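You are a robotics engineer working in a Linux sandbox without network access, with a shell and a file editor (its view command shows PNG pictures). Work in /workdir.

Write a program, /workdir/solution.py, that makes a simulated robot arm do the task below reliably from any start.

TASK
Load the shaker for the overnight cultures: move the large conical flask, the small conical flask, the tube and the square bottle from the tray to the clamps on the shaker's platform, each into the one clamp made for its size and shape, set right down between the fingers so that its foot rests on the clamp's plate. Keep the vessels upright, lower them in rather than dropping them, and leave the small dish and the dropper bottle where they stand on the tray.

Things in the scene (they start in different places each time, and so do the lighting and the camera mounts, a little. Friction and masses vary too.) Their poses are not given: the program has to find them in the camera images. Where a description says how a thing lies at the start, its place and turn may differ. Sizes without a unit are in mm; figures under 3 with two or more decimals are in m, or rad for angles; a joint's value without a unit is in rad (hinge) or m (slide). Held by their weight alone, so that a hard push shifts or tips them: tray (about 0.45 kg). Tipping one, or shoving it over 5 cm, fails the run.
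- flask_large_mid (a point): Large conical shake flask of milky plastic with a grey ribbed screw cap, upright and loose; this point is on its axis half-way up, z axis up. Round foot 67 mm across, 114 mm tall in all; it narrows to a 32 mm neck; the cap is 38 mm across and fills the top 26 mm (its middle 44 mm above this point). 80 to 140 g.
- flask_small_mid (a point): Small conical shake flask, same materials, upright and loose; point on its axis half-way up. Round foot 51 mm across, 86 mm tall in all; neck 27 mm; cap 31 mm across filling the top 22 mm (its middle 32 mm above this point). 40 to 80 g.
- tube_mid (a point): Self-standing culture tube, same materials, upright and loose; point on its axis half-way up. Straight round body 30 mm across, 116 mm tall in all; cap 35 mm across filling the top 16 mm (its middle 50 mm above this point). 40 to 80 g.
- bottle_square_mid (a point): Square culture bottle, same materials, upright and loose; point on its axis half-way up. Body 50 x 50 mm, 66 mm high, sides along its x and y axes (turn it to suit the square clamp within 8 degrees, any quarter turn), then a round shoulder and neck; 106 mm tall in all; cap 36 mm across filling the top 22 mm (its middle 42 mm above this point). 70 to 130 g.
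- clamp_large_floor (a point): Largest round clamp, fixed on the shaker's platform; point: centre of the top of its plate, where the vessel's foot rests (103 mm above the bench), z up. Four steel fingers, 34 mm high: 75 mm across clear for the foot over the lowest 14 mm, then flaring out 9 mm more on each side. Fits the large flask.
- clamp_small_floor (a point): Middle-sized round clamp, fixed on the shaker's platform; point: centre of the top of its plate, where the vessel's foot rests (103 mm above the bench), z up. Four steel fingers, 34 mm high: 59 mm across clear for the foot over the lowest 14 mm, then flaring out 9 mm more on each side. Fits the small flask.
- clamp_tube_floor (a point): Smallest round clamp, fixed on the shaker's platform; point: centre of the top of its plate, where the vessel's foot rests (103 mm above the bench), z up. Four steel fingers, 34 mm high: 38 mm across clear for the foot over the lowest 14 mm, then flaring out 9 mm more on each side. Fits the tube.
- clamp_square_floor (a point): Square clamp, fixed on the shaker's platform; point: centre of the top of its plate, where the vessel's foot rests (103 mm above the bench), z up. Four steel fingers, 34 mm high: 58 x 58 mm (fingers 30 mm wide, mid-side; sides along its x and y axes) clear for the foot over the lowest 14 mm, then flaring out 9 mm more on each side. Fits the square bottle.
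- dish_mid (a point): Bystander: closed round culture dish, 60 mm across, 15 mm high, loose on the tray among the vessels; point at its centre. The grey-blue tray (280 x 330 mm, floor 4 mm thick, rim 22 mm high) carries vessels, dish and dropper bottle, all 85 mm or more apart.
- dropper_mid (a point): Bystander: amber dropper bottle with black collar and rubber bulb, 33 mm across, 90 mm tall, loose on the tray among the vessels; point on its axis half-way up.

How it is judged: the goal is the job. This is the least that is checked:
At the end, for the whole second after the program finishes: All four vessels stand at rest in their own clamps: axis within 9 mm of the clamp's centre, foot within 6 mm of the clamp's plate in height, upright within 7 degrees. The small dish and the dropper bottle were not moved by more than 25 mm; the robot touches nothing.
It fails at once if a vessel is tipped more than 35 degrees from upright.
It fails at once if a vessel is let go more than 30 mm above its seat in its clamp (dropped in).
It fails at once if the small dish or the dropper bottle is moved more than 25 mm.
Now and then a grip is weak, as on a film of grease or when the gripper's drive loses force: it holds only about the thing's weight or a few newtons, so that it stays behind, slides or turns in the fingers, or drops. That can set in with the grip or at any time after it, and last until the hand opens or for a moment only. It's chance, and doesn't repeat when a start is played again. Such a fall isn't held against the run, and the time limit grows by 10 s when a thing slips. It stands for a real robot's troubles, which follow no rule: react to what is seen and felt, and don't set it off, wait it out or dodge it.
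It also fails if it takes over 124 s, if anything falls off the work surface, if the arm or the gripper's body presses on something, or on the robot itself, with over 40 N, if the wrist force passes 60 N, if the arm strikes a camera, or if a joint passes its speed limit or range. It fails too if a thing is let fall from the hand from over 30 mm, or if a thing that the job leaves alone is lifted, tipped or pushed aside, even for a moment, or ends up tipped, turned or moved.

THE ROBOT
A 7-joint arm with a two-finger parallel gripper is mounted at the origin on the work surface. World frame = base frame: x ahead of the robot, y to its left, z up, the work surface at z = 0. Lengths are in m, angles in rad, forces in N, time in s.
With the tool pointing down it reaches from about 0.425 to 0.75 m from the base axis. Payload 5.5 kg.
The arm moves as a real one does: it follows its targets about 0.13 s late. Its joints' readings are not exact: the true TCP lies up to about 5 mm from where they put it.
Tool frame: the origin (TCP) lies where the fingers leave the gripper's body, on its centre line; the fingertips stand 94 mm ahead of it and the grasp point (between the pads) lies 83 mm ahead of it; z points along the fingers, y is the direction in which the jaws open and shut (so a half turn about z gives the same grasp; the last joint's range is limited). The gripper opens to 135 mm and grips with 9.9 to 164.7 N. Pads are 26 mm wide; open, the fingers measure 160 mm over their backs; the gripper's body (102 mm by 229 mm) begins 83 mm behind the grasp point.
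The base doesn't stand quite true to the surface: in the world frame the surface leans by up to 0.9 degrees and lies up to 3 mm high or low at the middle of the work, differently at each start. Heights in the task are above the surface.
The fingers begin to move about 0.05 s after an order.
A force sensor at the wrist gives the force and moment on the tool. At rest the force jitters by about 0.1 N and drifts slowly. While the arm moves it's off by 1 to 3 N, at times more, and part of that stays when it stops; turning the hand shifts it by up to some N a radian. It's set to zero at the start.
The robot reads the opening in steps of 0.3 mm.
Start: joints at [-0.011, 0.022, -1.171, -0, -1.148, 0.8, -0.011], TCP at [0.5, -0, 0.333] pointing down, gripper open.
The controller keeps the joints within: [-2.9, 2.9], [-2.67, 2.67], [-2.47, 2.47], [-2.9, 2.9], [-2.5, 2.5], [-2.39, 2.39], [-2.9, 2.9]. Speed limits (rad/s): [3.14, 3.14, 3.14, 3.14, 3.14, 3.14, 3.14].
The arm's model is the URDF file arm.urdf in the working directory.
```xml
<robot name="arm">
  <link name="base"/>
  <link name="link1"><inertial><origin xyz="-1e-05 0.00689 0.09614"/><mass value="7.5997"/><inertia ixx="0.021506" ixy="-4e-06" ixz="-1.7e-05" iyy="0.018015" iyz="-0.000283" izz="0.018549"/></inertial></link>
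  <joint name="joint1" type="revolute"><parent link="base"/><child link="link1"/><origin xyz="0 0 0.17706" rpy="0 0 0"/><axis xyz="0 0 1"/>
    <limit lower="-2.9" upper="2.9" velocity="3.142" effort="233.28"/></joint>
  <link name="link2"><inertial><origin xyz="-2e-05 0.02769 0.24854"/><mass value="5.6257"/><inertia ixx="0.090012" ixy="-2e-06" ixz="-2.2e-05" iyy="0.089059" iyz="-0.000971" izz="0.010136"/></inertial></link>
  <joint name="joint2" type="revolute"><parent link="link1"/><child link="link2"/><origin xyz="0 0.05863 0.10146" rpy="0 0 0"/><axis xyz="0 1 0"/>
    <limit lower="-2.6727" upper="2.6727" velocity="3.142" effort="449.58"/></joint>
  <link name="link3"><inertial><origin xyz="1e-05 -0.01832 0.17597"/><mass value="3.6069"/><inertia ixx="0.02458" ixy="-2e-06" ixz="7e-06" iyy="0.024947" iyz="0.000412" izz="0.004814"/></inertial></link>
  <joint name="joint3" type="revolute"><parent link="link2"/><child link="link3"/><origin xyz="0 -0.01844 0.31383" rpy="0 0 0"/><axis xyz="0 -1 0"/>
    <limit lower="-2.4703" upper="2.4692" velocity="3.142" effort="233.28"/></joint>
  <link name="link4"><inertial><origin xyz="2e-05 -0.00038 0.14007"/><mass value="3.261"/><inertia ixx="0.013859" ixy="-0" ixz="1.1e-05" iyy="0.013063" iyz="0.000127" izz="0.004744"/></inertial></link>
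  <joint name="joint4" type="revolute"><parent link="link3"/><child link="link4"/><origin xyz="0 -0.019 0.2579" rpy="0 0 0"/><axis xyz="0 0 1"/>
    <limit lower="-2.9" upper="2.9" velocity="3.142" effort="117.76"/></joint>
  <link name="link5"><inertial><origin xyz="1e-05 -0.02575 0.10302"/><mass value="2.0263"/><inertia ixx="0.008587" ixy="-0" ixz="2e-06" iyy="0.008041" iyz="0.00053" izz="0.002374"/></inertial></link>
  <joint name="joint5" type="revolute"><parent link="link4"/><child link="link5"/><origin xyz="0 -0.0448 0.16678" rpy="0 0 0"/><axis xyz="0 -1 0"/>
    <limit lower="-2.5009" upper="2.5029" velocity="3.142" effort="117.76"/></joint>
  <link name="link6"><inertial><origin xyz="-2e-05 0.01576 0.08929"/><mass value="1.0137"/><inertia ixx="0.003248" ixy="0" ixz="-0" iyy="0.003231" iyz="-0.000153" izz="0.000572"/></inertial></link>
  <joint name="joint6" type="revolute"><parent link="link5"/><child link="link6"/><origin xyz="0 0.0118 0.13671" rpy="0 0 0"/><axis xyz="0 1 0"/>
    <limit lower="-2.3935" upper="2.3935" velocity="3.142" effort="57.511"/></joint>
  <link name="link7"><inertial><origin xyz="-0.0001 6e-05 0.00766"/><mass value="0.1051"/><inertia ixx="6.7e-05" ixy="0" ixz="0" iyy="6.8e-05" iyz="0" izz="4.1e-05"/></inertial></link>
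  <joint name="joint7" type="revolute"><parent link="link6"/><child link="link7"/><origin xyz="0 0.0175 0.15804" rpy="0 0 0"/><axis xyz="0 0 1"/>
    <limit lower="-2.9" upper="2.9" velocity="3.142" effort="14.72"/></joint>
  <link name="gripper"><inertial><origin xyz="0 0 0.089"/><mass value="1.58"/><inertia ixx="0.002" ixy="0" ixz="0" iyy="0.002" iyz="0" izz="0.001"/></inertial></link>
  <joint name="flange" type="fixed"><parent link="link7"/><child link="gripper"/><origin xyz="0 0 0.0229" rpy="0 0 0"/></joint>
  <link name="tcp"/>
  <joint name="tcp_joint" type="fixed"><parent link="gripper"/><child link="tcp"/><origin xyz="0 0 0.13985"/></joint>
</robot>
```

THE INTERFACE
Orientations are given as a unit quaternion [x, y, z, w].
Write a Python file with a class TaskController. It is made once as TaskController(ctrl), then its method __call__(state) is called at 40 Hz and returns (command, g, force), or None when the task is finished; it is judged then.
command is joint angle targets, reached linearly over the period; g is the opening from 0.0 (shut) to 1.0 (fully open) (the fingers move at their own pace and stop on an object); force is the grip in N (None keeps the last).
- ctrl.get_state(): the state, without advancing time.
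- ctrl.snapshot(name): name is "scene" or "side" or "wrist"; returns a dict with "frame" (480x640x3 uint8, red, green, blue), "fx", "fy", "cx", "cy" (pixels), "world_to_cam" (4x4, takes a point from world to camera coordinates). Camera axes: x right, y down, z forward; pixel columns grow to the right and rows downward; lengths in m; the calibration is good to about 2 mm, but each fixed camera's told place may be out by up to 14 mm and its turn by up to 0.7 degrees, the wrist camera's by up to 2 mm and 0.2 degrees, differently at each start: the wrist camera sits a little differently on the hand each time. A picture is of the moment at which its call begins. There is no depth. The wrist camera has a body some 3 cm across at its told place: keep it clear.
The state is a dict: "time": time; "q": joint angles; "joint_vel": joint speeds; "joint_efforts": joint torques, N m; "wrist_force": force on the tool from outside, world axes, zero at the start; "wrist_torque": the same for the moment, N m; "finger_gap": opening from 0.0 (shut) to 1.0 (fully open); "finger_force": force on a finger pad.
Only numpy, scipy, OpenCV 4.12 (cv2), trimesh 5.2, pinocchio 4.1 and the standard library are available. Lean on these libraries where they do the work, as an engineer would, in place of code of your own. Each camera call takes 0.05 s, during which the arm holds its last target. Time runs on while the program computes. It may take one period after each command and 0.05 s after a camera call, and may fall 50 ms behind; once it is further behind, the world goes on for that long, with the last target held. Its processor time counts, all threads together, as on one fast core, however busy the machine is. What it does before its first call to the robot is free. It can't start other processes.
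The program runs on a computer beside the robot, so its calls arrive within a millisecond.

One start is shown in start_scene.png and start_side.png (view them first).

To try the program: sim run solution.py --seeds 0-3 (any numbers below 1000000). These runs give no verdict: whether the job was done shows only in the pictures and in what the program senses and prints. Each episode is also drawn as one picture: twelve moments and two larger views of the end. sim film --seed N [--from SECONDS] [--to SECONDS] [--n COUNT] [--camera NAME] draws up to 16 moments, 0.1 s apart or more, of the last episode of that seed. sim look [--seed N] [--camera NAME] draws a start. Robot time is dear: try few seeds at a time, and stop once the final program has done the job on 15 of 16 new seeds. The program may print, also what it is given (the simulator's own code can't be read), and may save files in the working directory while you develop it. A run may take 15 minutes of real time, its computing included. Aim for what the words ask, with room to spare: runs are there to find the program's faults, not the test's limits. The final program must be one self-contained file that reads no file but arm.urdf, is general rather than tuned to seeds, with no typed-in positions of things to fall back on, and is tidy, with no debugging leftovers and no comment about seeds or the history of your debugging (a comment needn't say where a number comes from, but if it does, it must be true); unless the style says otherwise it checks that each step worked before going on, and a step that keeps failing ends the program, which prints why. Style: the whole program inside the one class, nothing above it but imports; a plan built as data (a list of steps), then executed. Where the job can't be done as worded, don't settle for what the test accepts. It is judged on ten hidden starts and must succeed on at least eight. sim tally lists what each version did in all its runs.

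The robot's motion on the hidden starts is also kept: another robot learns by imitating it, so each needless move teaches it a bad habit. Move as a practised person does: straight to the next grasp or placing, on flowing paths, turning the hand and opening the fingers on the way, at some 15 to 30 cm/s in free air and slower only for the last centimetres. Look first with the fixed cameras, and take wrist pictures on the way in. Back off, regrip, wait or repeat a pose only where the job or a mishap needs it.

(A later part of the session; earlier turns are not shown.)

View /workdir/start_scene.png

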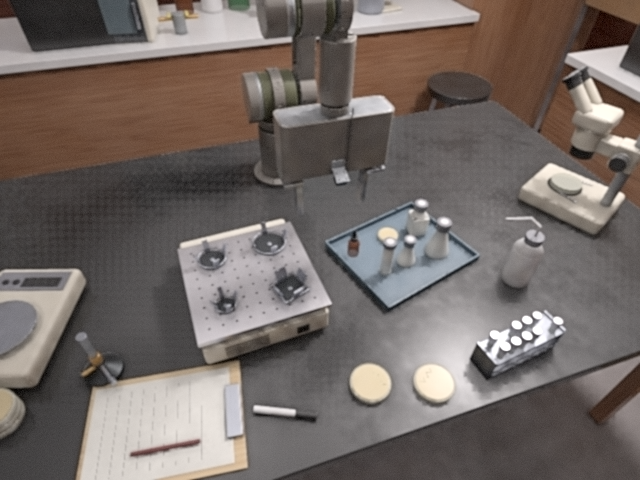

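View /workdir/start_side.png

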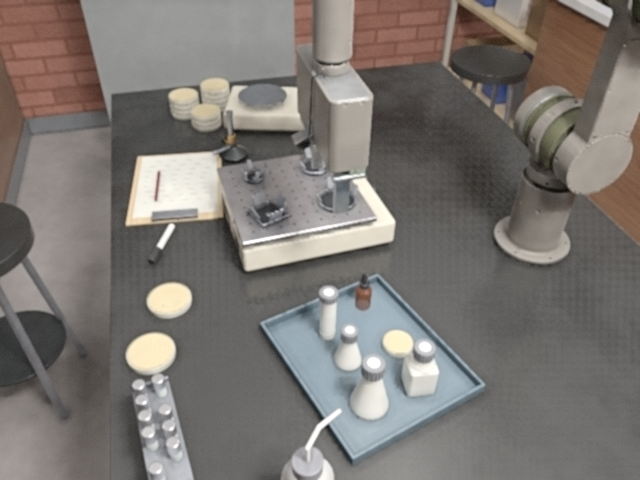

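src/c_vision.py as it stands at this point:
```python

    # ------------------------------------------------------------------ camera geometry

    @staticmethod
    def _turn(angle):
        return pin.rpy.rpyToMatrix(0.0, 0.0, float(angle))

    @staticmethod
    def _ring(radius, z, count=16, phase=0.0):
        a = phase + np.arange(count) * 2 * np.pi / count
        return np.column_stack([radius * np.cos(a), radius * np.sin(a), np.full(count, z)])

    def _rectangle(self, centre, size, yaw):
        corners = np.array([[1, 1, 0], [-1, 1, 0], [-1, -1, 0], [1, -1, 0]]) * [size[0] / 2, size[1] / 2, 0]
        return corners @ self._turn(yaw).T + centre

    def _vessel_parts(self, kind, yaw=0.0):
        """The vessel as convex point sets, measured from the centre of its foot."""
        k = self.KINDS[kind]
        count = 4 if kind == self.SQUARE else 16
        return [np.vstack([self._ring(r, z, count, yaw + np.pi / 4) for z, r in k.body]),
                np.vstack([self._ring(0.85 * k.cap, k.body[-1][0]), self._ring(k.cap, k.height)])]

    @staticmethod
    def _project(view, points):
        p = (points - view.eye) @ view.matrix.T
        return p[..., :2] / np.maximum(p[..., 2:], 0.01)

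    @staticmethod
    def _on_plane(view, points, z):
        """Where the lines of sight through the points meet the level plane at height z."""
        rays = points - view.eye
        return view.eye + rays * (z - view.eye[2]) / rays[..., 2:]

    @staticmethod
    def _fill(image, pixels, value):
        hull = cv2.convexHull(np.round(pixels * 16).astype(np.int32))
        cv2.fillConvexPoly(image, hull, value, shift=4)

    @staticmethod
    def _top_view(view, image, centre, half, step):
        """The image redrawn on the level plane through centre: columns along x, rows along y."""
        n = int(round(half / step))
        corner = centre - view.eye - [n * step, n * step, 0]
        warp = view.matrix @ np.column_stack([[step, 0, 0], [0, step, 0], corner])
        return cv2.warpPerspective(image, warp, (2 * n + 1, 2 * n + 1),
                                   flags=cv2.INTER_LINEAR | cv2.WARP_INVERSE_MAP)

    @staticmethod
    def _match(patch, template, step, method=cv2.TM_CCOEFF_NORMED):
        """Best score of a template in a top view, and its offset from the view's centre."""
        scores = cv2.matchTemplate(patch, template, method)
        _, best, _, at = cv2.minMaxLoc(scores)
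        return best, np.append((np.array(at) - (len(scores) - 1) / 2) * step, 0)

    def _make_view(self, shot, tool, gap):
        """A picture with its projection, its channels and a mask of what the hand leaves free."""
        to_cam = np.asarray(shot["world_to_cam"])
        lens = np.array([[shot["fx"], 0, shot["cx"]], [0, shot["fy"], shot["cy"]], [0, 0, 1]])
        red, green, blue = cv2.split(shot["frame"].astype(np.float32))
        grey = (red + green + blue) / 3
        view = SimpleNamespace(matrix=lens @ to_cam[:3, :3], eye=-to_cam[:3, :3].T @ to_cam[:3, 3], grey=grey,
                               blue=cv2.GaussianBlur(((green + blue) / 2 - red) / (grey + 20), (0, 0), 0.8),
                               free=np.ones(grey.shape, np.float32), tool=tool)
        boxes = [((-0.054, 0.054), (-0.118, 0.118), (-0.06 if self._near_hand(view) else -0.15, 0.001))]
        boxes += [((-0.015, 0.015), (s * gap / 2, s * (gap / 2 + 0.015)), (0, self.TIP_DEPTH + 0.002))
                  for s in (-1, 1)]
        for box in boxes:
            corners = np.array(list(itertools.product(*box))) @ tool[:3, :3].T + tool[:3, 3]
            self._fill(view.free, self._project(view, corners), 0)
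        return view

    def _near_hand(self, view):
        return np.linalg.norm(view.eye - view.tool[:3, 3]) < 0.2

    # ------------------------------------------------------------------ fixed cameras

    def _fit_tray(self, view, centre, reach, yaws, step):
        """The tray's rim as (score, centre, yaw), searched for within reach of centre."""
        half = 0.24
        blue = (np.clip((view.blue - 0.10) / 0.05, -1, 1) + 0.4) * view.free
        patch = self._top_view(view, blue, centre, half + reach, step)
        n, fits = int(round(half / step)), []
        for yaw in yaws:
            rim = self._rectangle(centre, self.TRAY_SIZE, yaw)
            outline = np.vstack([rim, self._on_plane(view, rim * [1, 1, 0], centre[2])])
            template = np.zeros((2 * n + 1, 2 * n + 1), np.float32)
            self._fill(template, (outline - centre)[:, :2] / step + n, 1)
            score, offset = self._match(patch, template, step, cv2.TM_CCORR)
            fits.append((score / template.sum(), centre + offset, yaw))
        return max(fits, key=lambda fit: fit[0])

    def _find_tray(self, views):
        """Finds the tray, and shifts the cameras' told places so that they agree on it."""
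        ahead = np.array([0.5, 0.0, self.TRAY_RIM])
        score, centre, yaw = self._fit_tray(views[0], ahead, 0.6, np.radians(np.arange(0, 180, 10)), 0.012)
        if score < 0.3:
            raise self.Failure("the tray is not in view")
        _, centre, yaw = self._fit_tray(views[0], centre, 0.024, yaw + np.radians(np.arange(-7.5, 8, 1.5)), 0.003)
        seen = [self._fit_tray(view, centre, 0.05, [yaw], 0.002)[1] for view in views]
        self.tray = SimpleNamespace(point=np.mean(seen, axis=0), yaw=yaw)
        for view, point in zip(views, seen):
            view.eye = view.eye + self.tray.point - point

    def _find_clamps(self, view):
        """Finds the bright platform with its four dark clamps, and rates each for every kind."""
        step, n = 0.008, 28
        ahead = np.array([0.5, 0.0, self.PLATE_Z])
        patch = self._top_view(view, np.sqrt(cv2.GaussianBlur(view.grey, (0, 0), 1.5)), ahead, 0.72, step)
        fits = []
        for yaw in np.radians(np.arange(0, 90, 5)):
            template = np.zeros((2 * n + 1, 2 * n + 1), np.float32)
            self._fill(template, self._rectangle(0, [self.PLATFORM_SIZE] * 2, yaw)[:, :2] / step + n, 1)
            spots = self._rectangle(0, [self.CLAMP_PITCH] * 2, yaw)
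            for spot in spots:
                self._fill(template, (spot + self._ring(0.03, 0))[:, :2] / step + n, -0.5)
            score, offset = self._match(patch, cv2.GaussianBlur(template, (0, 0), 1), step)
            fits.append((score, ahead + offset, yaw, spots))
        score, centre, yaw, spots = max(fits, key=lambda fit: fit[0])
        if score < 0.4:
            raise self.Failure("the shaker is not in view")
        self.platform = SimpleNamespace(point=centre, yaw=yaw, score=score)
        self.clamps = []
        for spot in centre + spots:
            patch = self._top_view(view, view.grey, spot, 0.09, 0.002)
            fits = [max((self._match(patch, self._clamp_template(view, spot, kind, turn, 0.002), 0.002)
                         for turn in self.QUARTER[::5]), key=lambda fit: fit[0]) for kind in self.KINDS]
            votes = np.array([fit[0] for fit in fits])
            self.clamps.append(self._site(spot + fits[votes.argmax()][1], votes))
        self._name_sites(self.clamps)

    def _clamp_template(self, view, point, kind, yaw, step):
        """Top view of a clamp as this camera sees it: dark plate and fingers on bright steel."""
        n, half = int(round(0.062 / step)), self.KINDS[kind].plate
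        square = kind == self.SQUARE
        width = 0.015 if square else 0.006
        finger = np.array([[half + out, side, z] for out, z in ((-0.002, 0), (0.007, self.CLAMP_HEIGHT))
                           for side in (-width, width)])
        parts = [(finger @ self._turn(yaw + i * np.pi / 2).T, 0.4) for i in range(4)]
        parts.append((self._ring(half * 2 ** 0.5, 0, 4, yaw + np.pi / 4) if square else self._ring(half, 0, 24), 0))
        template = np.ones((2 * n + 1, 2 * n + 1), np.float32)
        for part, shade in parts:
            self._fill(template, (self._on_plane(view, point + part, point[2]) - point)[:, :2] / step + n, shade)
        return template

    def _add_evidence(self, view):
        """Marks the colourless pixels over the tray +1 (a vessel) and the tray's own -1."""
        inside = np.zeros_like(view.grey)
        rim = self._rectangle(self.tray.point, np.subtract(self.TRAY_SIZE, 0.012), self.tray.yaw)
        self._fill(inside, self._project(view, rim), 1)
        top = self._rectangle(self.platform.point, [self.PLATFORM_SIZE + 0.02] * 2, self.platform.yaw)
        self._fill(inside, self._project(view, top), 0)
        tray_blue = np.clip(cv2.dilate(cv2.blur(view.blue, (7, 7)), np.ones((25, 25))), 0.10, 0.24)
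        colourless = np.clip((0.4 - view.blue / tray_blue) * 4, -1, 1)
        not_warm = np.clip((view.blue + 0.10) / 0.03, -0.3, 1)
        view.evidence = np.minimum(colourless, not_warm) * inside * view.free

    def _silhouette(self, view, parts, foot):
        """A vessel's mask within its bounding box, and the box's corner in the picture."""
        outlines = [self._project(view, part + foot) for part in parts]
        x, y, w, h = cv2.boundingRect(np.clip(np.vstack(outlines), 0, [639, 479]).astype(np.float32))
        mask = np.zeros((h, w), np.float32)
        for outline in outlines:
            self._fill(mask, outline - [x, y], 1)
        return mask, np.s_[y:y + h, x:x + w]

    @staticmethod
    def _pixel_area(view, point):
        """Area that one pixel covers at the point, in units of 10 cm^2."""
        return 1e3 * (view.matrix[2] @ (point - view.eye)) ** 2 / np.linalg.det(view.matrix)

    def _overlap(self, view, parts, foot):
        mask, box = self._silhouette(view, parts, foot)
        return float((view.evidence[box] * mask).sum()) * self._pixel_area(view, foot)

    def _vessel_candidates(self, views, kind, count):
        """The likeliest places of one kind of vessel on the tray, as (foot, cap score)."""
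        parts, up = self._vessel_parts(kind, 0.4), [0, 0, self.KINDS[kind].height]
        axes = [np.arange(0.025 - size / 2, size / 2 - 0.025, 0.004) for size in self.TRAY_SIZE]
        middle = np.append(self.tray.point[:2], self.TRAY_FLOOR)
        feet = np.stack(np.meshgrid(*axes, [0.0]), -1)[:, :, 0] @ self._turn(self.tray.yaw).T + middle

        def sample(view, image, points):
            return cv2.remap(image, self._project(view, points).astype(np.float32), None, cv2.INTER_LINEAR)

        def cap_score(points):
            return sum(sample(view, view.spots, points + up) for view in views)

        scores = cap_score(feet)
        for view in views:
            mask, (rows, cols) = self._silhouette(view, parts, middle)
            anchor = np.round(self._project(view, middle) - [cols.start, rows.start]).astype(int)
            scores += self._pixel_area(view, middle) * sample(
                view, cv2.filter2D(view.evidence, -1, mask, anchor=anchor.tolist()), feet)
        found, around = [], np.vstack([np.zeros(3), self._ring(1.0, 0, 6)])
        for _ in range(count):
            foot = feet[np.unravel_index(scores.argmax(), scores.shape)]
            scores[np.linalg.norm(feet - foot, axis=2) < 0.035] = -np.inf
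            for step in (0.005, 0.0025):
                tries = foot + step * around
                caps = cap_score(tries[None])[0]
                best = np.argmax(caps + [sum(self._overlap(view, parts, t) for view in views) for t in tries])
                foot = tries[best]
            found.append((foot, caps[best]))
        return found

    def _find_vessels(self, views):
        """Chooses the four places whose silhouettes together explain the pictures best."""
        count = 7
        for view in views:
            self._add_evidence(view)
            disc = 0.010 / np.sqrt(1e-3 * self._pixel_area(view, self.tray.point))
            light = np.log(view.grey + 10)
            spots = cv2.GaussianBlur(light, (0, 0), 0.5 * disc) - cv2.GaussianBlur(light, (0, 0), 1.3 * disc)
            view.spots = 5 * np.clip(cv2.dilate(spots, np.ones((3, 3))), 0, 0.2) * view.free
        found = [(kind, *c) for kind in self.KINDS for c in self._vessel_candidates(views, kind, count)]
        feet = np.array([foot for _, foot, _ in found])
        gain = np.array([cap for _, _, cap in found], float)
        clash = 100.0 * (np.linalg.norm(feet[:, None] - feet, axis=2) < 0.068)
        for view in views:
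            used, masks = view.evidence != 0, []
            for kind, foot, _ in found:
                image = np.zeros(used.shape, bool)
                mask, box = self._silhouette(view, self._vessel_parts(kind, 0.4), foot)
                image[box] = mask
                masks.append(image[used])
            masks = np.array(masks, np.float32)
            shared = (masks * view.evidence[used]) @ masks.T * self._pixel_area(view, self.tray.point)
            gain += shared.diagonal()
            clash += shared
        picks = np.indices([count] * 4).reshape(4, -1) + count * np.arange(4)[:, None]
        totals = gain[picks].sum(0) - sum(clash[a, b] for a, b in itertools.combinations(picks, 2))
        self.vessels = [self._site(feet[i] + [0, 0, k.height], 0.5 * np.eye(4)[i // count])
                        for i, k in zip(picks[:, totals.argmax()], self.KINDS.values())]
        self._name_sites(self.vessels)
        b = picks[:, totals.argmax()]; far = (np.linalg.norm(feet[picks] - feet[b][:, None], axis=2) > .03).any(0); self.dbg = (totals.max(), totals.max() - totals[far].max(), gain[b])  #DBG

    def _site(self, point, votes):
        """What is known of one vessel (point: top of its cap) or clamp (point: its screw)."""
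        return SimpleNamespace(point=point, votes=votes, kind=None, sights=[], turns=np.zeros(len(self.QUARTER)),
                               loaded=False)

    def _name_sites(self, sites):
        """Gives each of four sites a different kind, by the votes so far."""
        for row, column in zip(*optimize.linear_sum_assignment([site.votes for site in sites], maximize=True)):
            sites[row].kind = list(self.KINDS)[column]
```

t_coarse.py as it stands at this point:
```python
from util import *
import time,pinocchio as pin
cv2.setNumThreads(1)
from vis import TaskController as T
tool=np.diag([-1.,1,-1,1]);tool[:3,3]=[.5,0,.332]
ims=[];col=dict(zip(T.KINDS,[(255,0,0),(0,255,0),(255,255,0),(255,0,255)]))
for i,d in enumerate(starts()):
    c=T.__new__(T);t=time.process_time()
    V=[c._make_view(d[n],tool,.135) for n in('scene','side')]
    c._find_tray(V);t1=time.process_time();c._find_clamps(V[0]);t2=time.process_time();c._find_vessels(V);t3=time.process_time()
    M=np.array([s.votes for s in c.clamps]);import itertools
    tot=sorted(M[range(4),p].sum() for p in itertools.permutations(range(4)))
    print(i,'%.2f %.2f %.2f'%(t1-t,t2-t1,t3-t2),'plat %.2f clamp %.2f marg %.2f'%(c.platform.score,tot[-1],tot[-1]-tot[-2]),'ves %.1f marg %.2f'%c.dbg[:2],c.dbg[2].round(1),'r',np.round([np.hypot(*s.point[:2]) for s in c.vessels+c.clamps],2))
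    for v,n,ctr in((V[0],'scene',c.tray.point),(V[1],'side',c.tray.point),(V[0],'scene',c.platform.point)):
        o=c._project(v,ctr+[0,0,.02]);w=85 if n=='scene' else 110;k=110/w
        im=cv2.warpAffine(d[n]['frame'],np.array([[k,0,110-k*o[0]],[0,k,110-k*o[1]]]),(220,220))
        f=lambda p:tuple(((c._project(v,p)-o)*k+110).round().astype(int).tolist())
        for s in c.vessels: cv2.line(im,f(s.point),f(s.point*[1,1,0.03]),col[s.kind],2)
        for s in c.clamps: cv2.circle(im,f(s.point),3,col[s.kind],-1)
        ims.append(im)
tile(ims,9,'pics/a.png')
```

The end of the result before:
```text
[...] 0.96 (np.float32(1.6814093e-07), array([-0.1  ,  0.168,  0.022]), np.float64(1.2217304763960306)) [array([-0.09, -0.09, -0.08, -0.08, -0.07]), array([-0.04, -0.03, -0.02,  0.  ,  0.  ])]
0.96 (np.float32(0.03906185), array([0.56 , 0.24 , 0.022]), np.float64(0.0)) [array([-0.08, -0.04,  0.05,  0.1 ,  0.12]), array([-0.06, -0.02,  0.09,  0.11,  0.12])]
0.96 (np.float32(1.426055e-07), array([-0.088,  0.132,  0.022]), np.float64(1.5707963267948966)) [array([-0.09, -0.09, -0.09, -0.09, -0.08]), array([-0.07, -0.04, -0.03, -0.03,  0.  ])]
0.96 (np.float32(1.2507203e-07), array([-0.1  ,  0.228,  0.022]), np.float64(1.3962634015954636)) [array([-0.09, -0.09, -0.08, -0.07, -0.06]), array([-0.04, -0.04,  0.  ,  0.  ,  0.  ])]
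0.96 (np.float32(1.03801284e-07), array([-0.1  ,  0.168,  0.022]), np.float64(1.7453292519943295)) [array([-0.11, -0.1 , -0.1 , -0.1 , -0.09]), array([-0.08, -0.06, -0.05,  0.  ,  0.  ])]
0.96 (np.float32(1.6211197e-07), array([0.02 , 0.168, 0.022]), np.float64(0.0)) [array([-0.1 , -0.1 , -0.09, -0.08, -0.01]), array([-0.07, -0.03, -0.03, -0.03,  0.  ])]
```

```bash
cd /workdir; python3 - <<'E'
s=open('src/c_vision.py').read()
s=s.replace("(np.clip((view.blue - 0.10) / 0.05, -1, 1) + 0.4)","(np.clip((view.blue - 0.045) / 0.03, -1, 1) + 0.4)")
s=s.replace("np.ones((25, 25))), 0.10, 0.24)","np.ones((25, 25))), 0.02, 0.12)")
s=s.replace("np.clip((0.4 - view.blue / tray_blue) * 4, -1, 1)","np.clip(2 - 4 * (view.blue + 0.035) / (tray_blue + 0.035), -1, 1)")
s=s.replace("np.clip((view.blue + 0.10) / 0.03, -0.3, 1)","np.clip((view.blue + 0.09) / 0.02, -0.3, 1)")
open('src/c_vision.py','w').write(s)
E
cat src/a_head.py src/c_vision.py > vis.py; OMP_NUM_THREADS=1 python3 t_coarse.py
```

```text
0 0.09 0.11 0.29 plat 0.80 clamp 2.89 marg 0.04 ves 27.7 marg 1.61 [12.2  3.8  5.6  9. ] r [0.52 0.57 0.55 0.68 0.55 0.47 0.61 0.67]
1 0.07 0.11 0.29 plat 0.66 clamp 3.17 marg 0.09 ves 30.0 marg 2.52 [10.   5.2  5.8  9.5] r [0.59 0.61 0.71 0.64 0.61 0.48 0.54 0.68]
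2 0.05 0.11 0.27 plat 0.71 clamp 3.14 marg 0.04 ves 35.9 marg 2.28 [12.7  7.9  6.7 11. ] r [0.59 0.5  0.49 0.54 0.61 0.47 0.53 0.66]
3 0.05 0.11 0.27 plat 0.80 clamp 3.27 marg 0.07 ves 34.7 marg 2.40 [11.9  7.3  7.8 10.8] r [0.51 0.49 0.55 0.58 0.61 0.46 0.52 0.67]
4 0.05 0.11 0.27 plat 0.81 clamp 3.22 marg 0.06 ves 29.9 marg 2.83 [10.   6.   5.6  8.3] r [0.47 0.51 0.46 0.6  0.61 0.48 0.53 0.66]
5 0.05 0.11 0.27 plat 0.83 clamp 3.22 marg 0.13 ves 25.8 marg 0.27 [10.9  6.6  5.2  3.1] r [0.66 0.57 0.53 0.53 0.63 0.49 0.56 0.68]
Traceback (most recent call last):
  File "/workdir/t_coarse.py", line 10, in <module>
    c._find_tray(V);t1=time.process_time();c._find_clamps(V[0]);t2=time.process_time();c._find_vessels(V);t3=time.process_time()
    ~~~~~~~~~~~~^^^
  File "/workdir/vis.py", line 140, in _find_tray
    raise self.Failure("the tray is not in view")
vis.TaskController.Failure: the tray is not in view
```

```bash
cd /workdir; python3 - <<'E'
s=open('src/c_vision.py').read()
s=s.replace("half = 0.24\n","half = 0.264\n")
s=s.replace("(np.clip((view.blue - 0.045) / 0.03, -1, 1) + 0.4)","np.clip((view.blue - 0.03) / 0.05, -1, 1)")
s=s.replace("""            score, offset = self._match(patch, template, step, cv2.TM_CCORR)
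            fits.append((score / template.sum(),""","""            template -= cv2.GaussianBlur(template, (0, 0), 0.02 / step)
            score, offset = self._match(patch, template, step, cv2.TM_CCORR)
            fits.append((score / np.abs(template).sum(),""")
s=s.replace("if score < 0.3:\n            raise self.Failure(\"the tray","self.ts = score  #DBG\n        if score < 0.15:\n            raise self.Failure(\"the tray")
open('src/c_vision.py','w').write(s)
s=open('t_coarse.py').read()
s=s.replace("'plat %.2f","'tray %.2f'%c.ts,'plat %.2f").replace("ims=[];","ims=[];ev=[];").replace("        ims.append(im)","        ims.append(im)\n        if ctr is c.tray.point: ev.append(cv2.warpAffine((v.evidence*120+128).astype(np.uint8),np.array([[k,0,110-k*o[0]],[0,k,110-k*o[1]]]),(220,220)))")
s+="tile(ev,8,'pics/b.png')\n"
open('t_coarse.py','w').write(s)
E
cat src/a_head.py src/c_vision.py > vis.py; OMP_NUM_THREADS=1 python3 t_coarse.py
```

View /workdir/pics/a.png

View /workdir/pics/b.png

```text
0 0.08 0.09 0.25 tray 0.56 plat 0.80 clamp 2.89 marg 0.04 ves 27.9 marg 1.73 [12.3  3.8  5.6  9.2] r [0.52 0.57 0.55 0.68 0.54 0.47 0.61 0.67]
1 0.07 0.09 0.25 tray 0.52 plat 0.66 clamp 3.16 marg 0.10 ves 30.3 marg 2.55 [10.1  5.3  5.8  9.7] r [0.59 0.61 0.71 0.64 0.61 0.48 0.55 0.68]
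2 0.06 0.09 0.25 tray 0.56 plat 0.70 clamp 3.14 marg 0.04 ves 36.0 marg 2.44 [12.8  8.   6.6 11. ] r [0.59 0.49 0.49 0.54 0.61 0.47 0.53 0.66]
3 0.06 0.09 0.24 tray 0.51 plat 0.80 clamp 3.28 marg 0.07 ves 35.1 marg 2.52 [12.1  7.3  7.9 10.8] r [0.51 0.48 0.55 0.58 0.61 0.46 0.52 0.67]
4 0.06 0.09 0.24 tray 0.57 plat 0.81 clamp 3.22 marg 0.06 ves 29.9 marg 2.87 [10.   6.   5.6  8.3] r [0.47 0.51 0.46 0.6  0.61 0.48 0.53 0.66]
5 0.07 0.09 0.24 tray 0.47 plat 0.83 clamp 3.23 marg 0.12 ves 32.8 marg 2.50 [11.2  7.   5.4  9.4] r [0.66 0.57 0.53 0.53 0.63 0.49 0.57 0.69]
6 0.06 0.09 0.23 tray 0.36 plat 0.70 clamp 3.08 marg 0.05 ves 29.4 marg 1.59 [11.   7.3  6.7  7.6] r [0.49 0.51 0.62 0.54 0.57 0.49 0.63 0.69]
7 0.06 0.09 0.24 tray 0.66 plat 0.69 clamp 3.21 marg 0.06 ves 34.7 marg 2.65 [10.9  7.1  7.1 10.7] r [0.65 0.59 0.66 0.58 0.46 0.51 0.65 0.6 ]
8 0.06 0.09 0.24 tray 0.52 plat 0.81 clamp 2.91 marg 0.01 ves 28.4 marg 1.02 [10.5  7.7  7.4  6.4] r [0.63 0.6  0.57 0.53 0.69 0.55 0.49 0.64]
9 0.06 0.09 0.23 tray 0.34 plat 0.75 clamp 3.19 marg 0.10 ves 33.9 marg 2.44 [10.1  6.5  6.7 11.6] r [0.6  0.51 0.58 0.62 0.63 0.47 0.54 0.66]
10 0.06 0.09 0.23 tray 0.47 plat 0.75 clamp 3.19 marg 0.05 ves 33.2 marg 1.95 [10.9  7.1  7.3  9.6] r [0.58 0.65 0.67 0.68 0.62 0.48 0.53 0.67]
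11 0.06 0.09 0.26 tray 0.46 plat 0.78 clamp 2.92 marg 0.00 ves 26.6 marg 0.75 [12.1  3.8  2.3 10.8] r [0.55 0.48 0.55 0.58 0.53 0.47 0.6  0.66]
12 0.06 0.11 0.27 tray 0.56 plat 0.75 clamp 3.04 marg 0.05 ves 35.6 marg 2.20 [11.7  7.2  7.3 10.1] r [0.6  0.69 0.6  0.66 0.48 0.54 0.67 0.63]
13 0.07 0.11 0.27 tray 0.56 plat 0.66 clamp 2.83 marg 0.06 ves 34.4 marg 2.41 [12.5  6.6  8.1 10.8] r [0.61 0.57 0.62 0.53 0.56 0.48 0.61 0.68]
14 0.07 0.11 0.27 tray 0.62 plat 0.66 clamp 3.12 marg 0.07 ves 36.6 marg 2.06 [11.4  7.3  7.7 10.2] r [0.59 0.46 0.61 0.53 0.62 0.48 0.55 0.68]
15 0.06 0.10 0.27 tray 0.61 plat 0.79 clamp 3.10 marg 0.06 ves 35.0 marg 2.82 [11.2  7.2  6.3 10.4] r [0.7  0.54 0.62 0.65 0.46 0.52 0.63 0.61]
16 0.07 0.11 0.27 tray 0.60 plat 0.75 clamp 3.17 marg 0.08 ves 33.5 marg 1.70 [11.3  7.5  7.6  9. ] r [0.55 0.69 0.6  0.61 0.64 0.5  0.56 0.68]
17 0.06 0.11 0.26 tray 0.62 plat 0.83 clamp 3.35 marg 0.15 ves 28.3 marg 1.40 [11.   8.1  3.4  6.2] r [0.64 0.59 0.51 0.48 0.67 0.54 0.47 0.62]
18 0.06 0.11 0.27 tray 0.60 plat 0.81 clamp 3.20 marg 0.09 ves 30.4 marg 0.89 [10.8  6.9  5.   8.7] r [0.63 0.6  0.52 0.55 0.47 0.53 0.66 0.62]
19 0.06 0.11 0.27 tray 0.44 plat 0.81 clamp 3.29 marg 0.10 ves 35.1 marg 2.30 [10.9  7.1  7.9  9.5] r [0.55 0.58 0.69 0.6  0.51 0.54 0.69 0.65]
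20 0.07 0.11 0.27 tray 0.55 plat 0.69 clamp 3.27 marg 0.09 ves 32.9 marg 2.12 [11.4  5.7  6.3  9.9] r [0.65 0.47 0.63 0.58 0.62 0.47 0.54 0.67]
21 0.06 0.11 0.26 tray 0.59 plat 0.65 clamp 2.74 marg 0.00 ves 27.8 marg 0.84 [6.1 6.4 7.  9.1] r [0.46 0.43 0.55 0.61 0.54 0.46 0.61 0.66]
22 0.07 0.11 0.27 tray 0.54 plat 0.70 clamp 3.05 marg 0.02 ves 37.1 marg 3.46 [12.3  7.6  7.  11.5] r [0.59 0.49 0.57 0.58 0.59 0.45 0.52 0.65]
23 0.06 0.11 0.26 tray 0.62 plat 0.71 clamp 2.86 marg 0.01 ves 35.9 marg 1.71 [12.2  7.4  7.  10.8] r [0.64 0.48 0.57 0.58 0.55 0.47 0.62 0.68]
24 0.06 0.11 0.26 tray 0.54 plat 0.82 clamp 3.34 marg 0.10 ves 32.8 marg 2.88 [10.5  6.1  7.2 11.6] r [0.61 0.49 0.59 0.56 0.63 0.48 0.54 0.67]
25 0.07 0.11 0.27 tray 0.61 plat 0.65 clamp 2.95 marg 0.04 ves 26.3 marg 1.31 [ 5.7  6.2  7.5 12. ] r [0.44 0.58 0.54 0.55 0.64 0.5  0.45 0.59]
26 0.06 0.11 0.26 tray 0.37 plat 0.82 clamp 3.13 marg 0.08 ves 29.6 marg 1.76 [10.1  6.7  4.9 10.4] r [0.51 0.63 0.57 0.52 0.68 0.53 0.48 0.64]
27 0.06 0.11 0.26 tray 0.53 plat 0.61 clamp 2.91 marg 0.00 ves 34.9 marg 2.09 [11.4  6.8  7.2  9.5] r [0.65 0.57 0.54 0.46 0.64 0.49 0.55 0.67]
```

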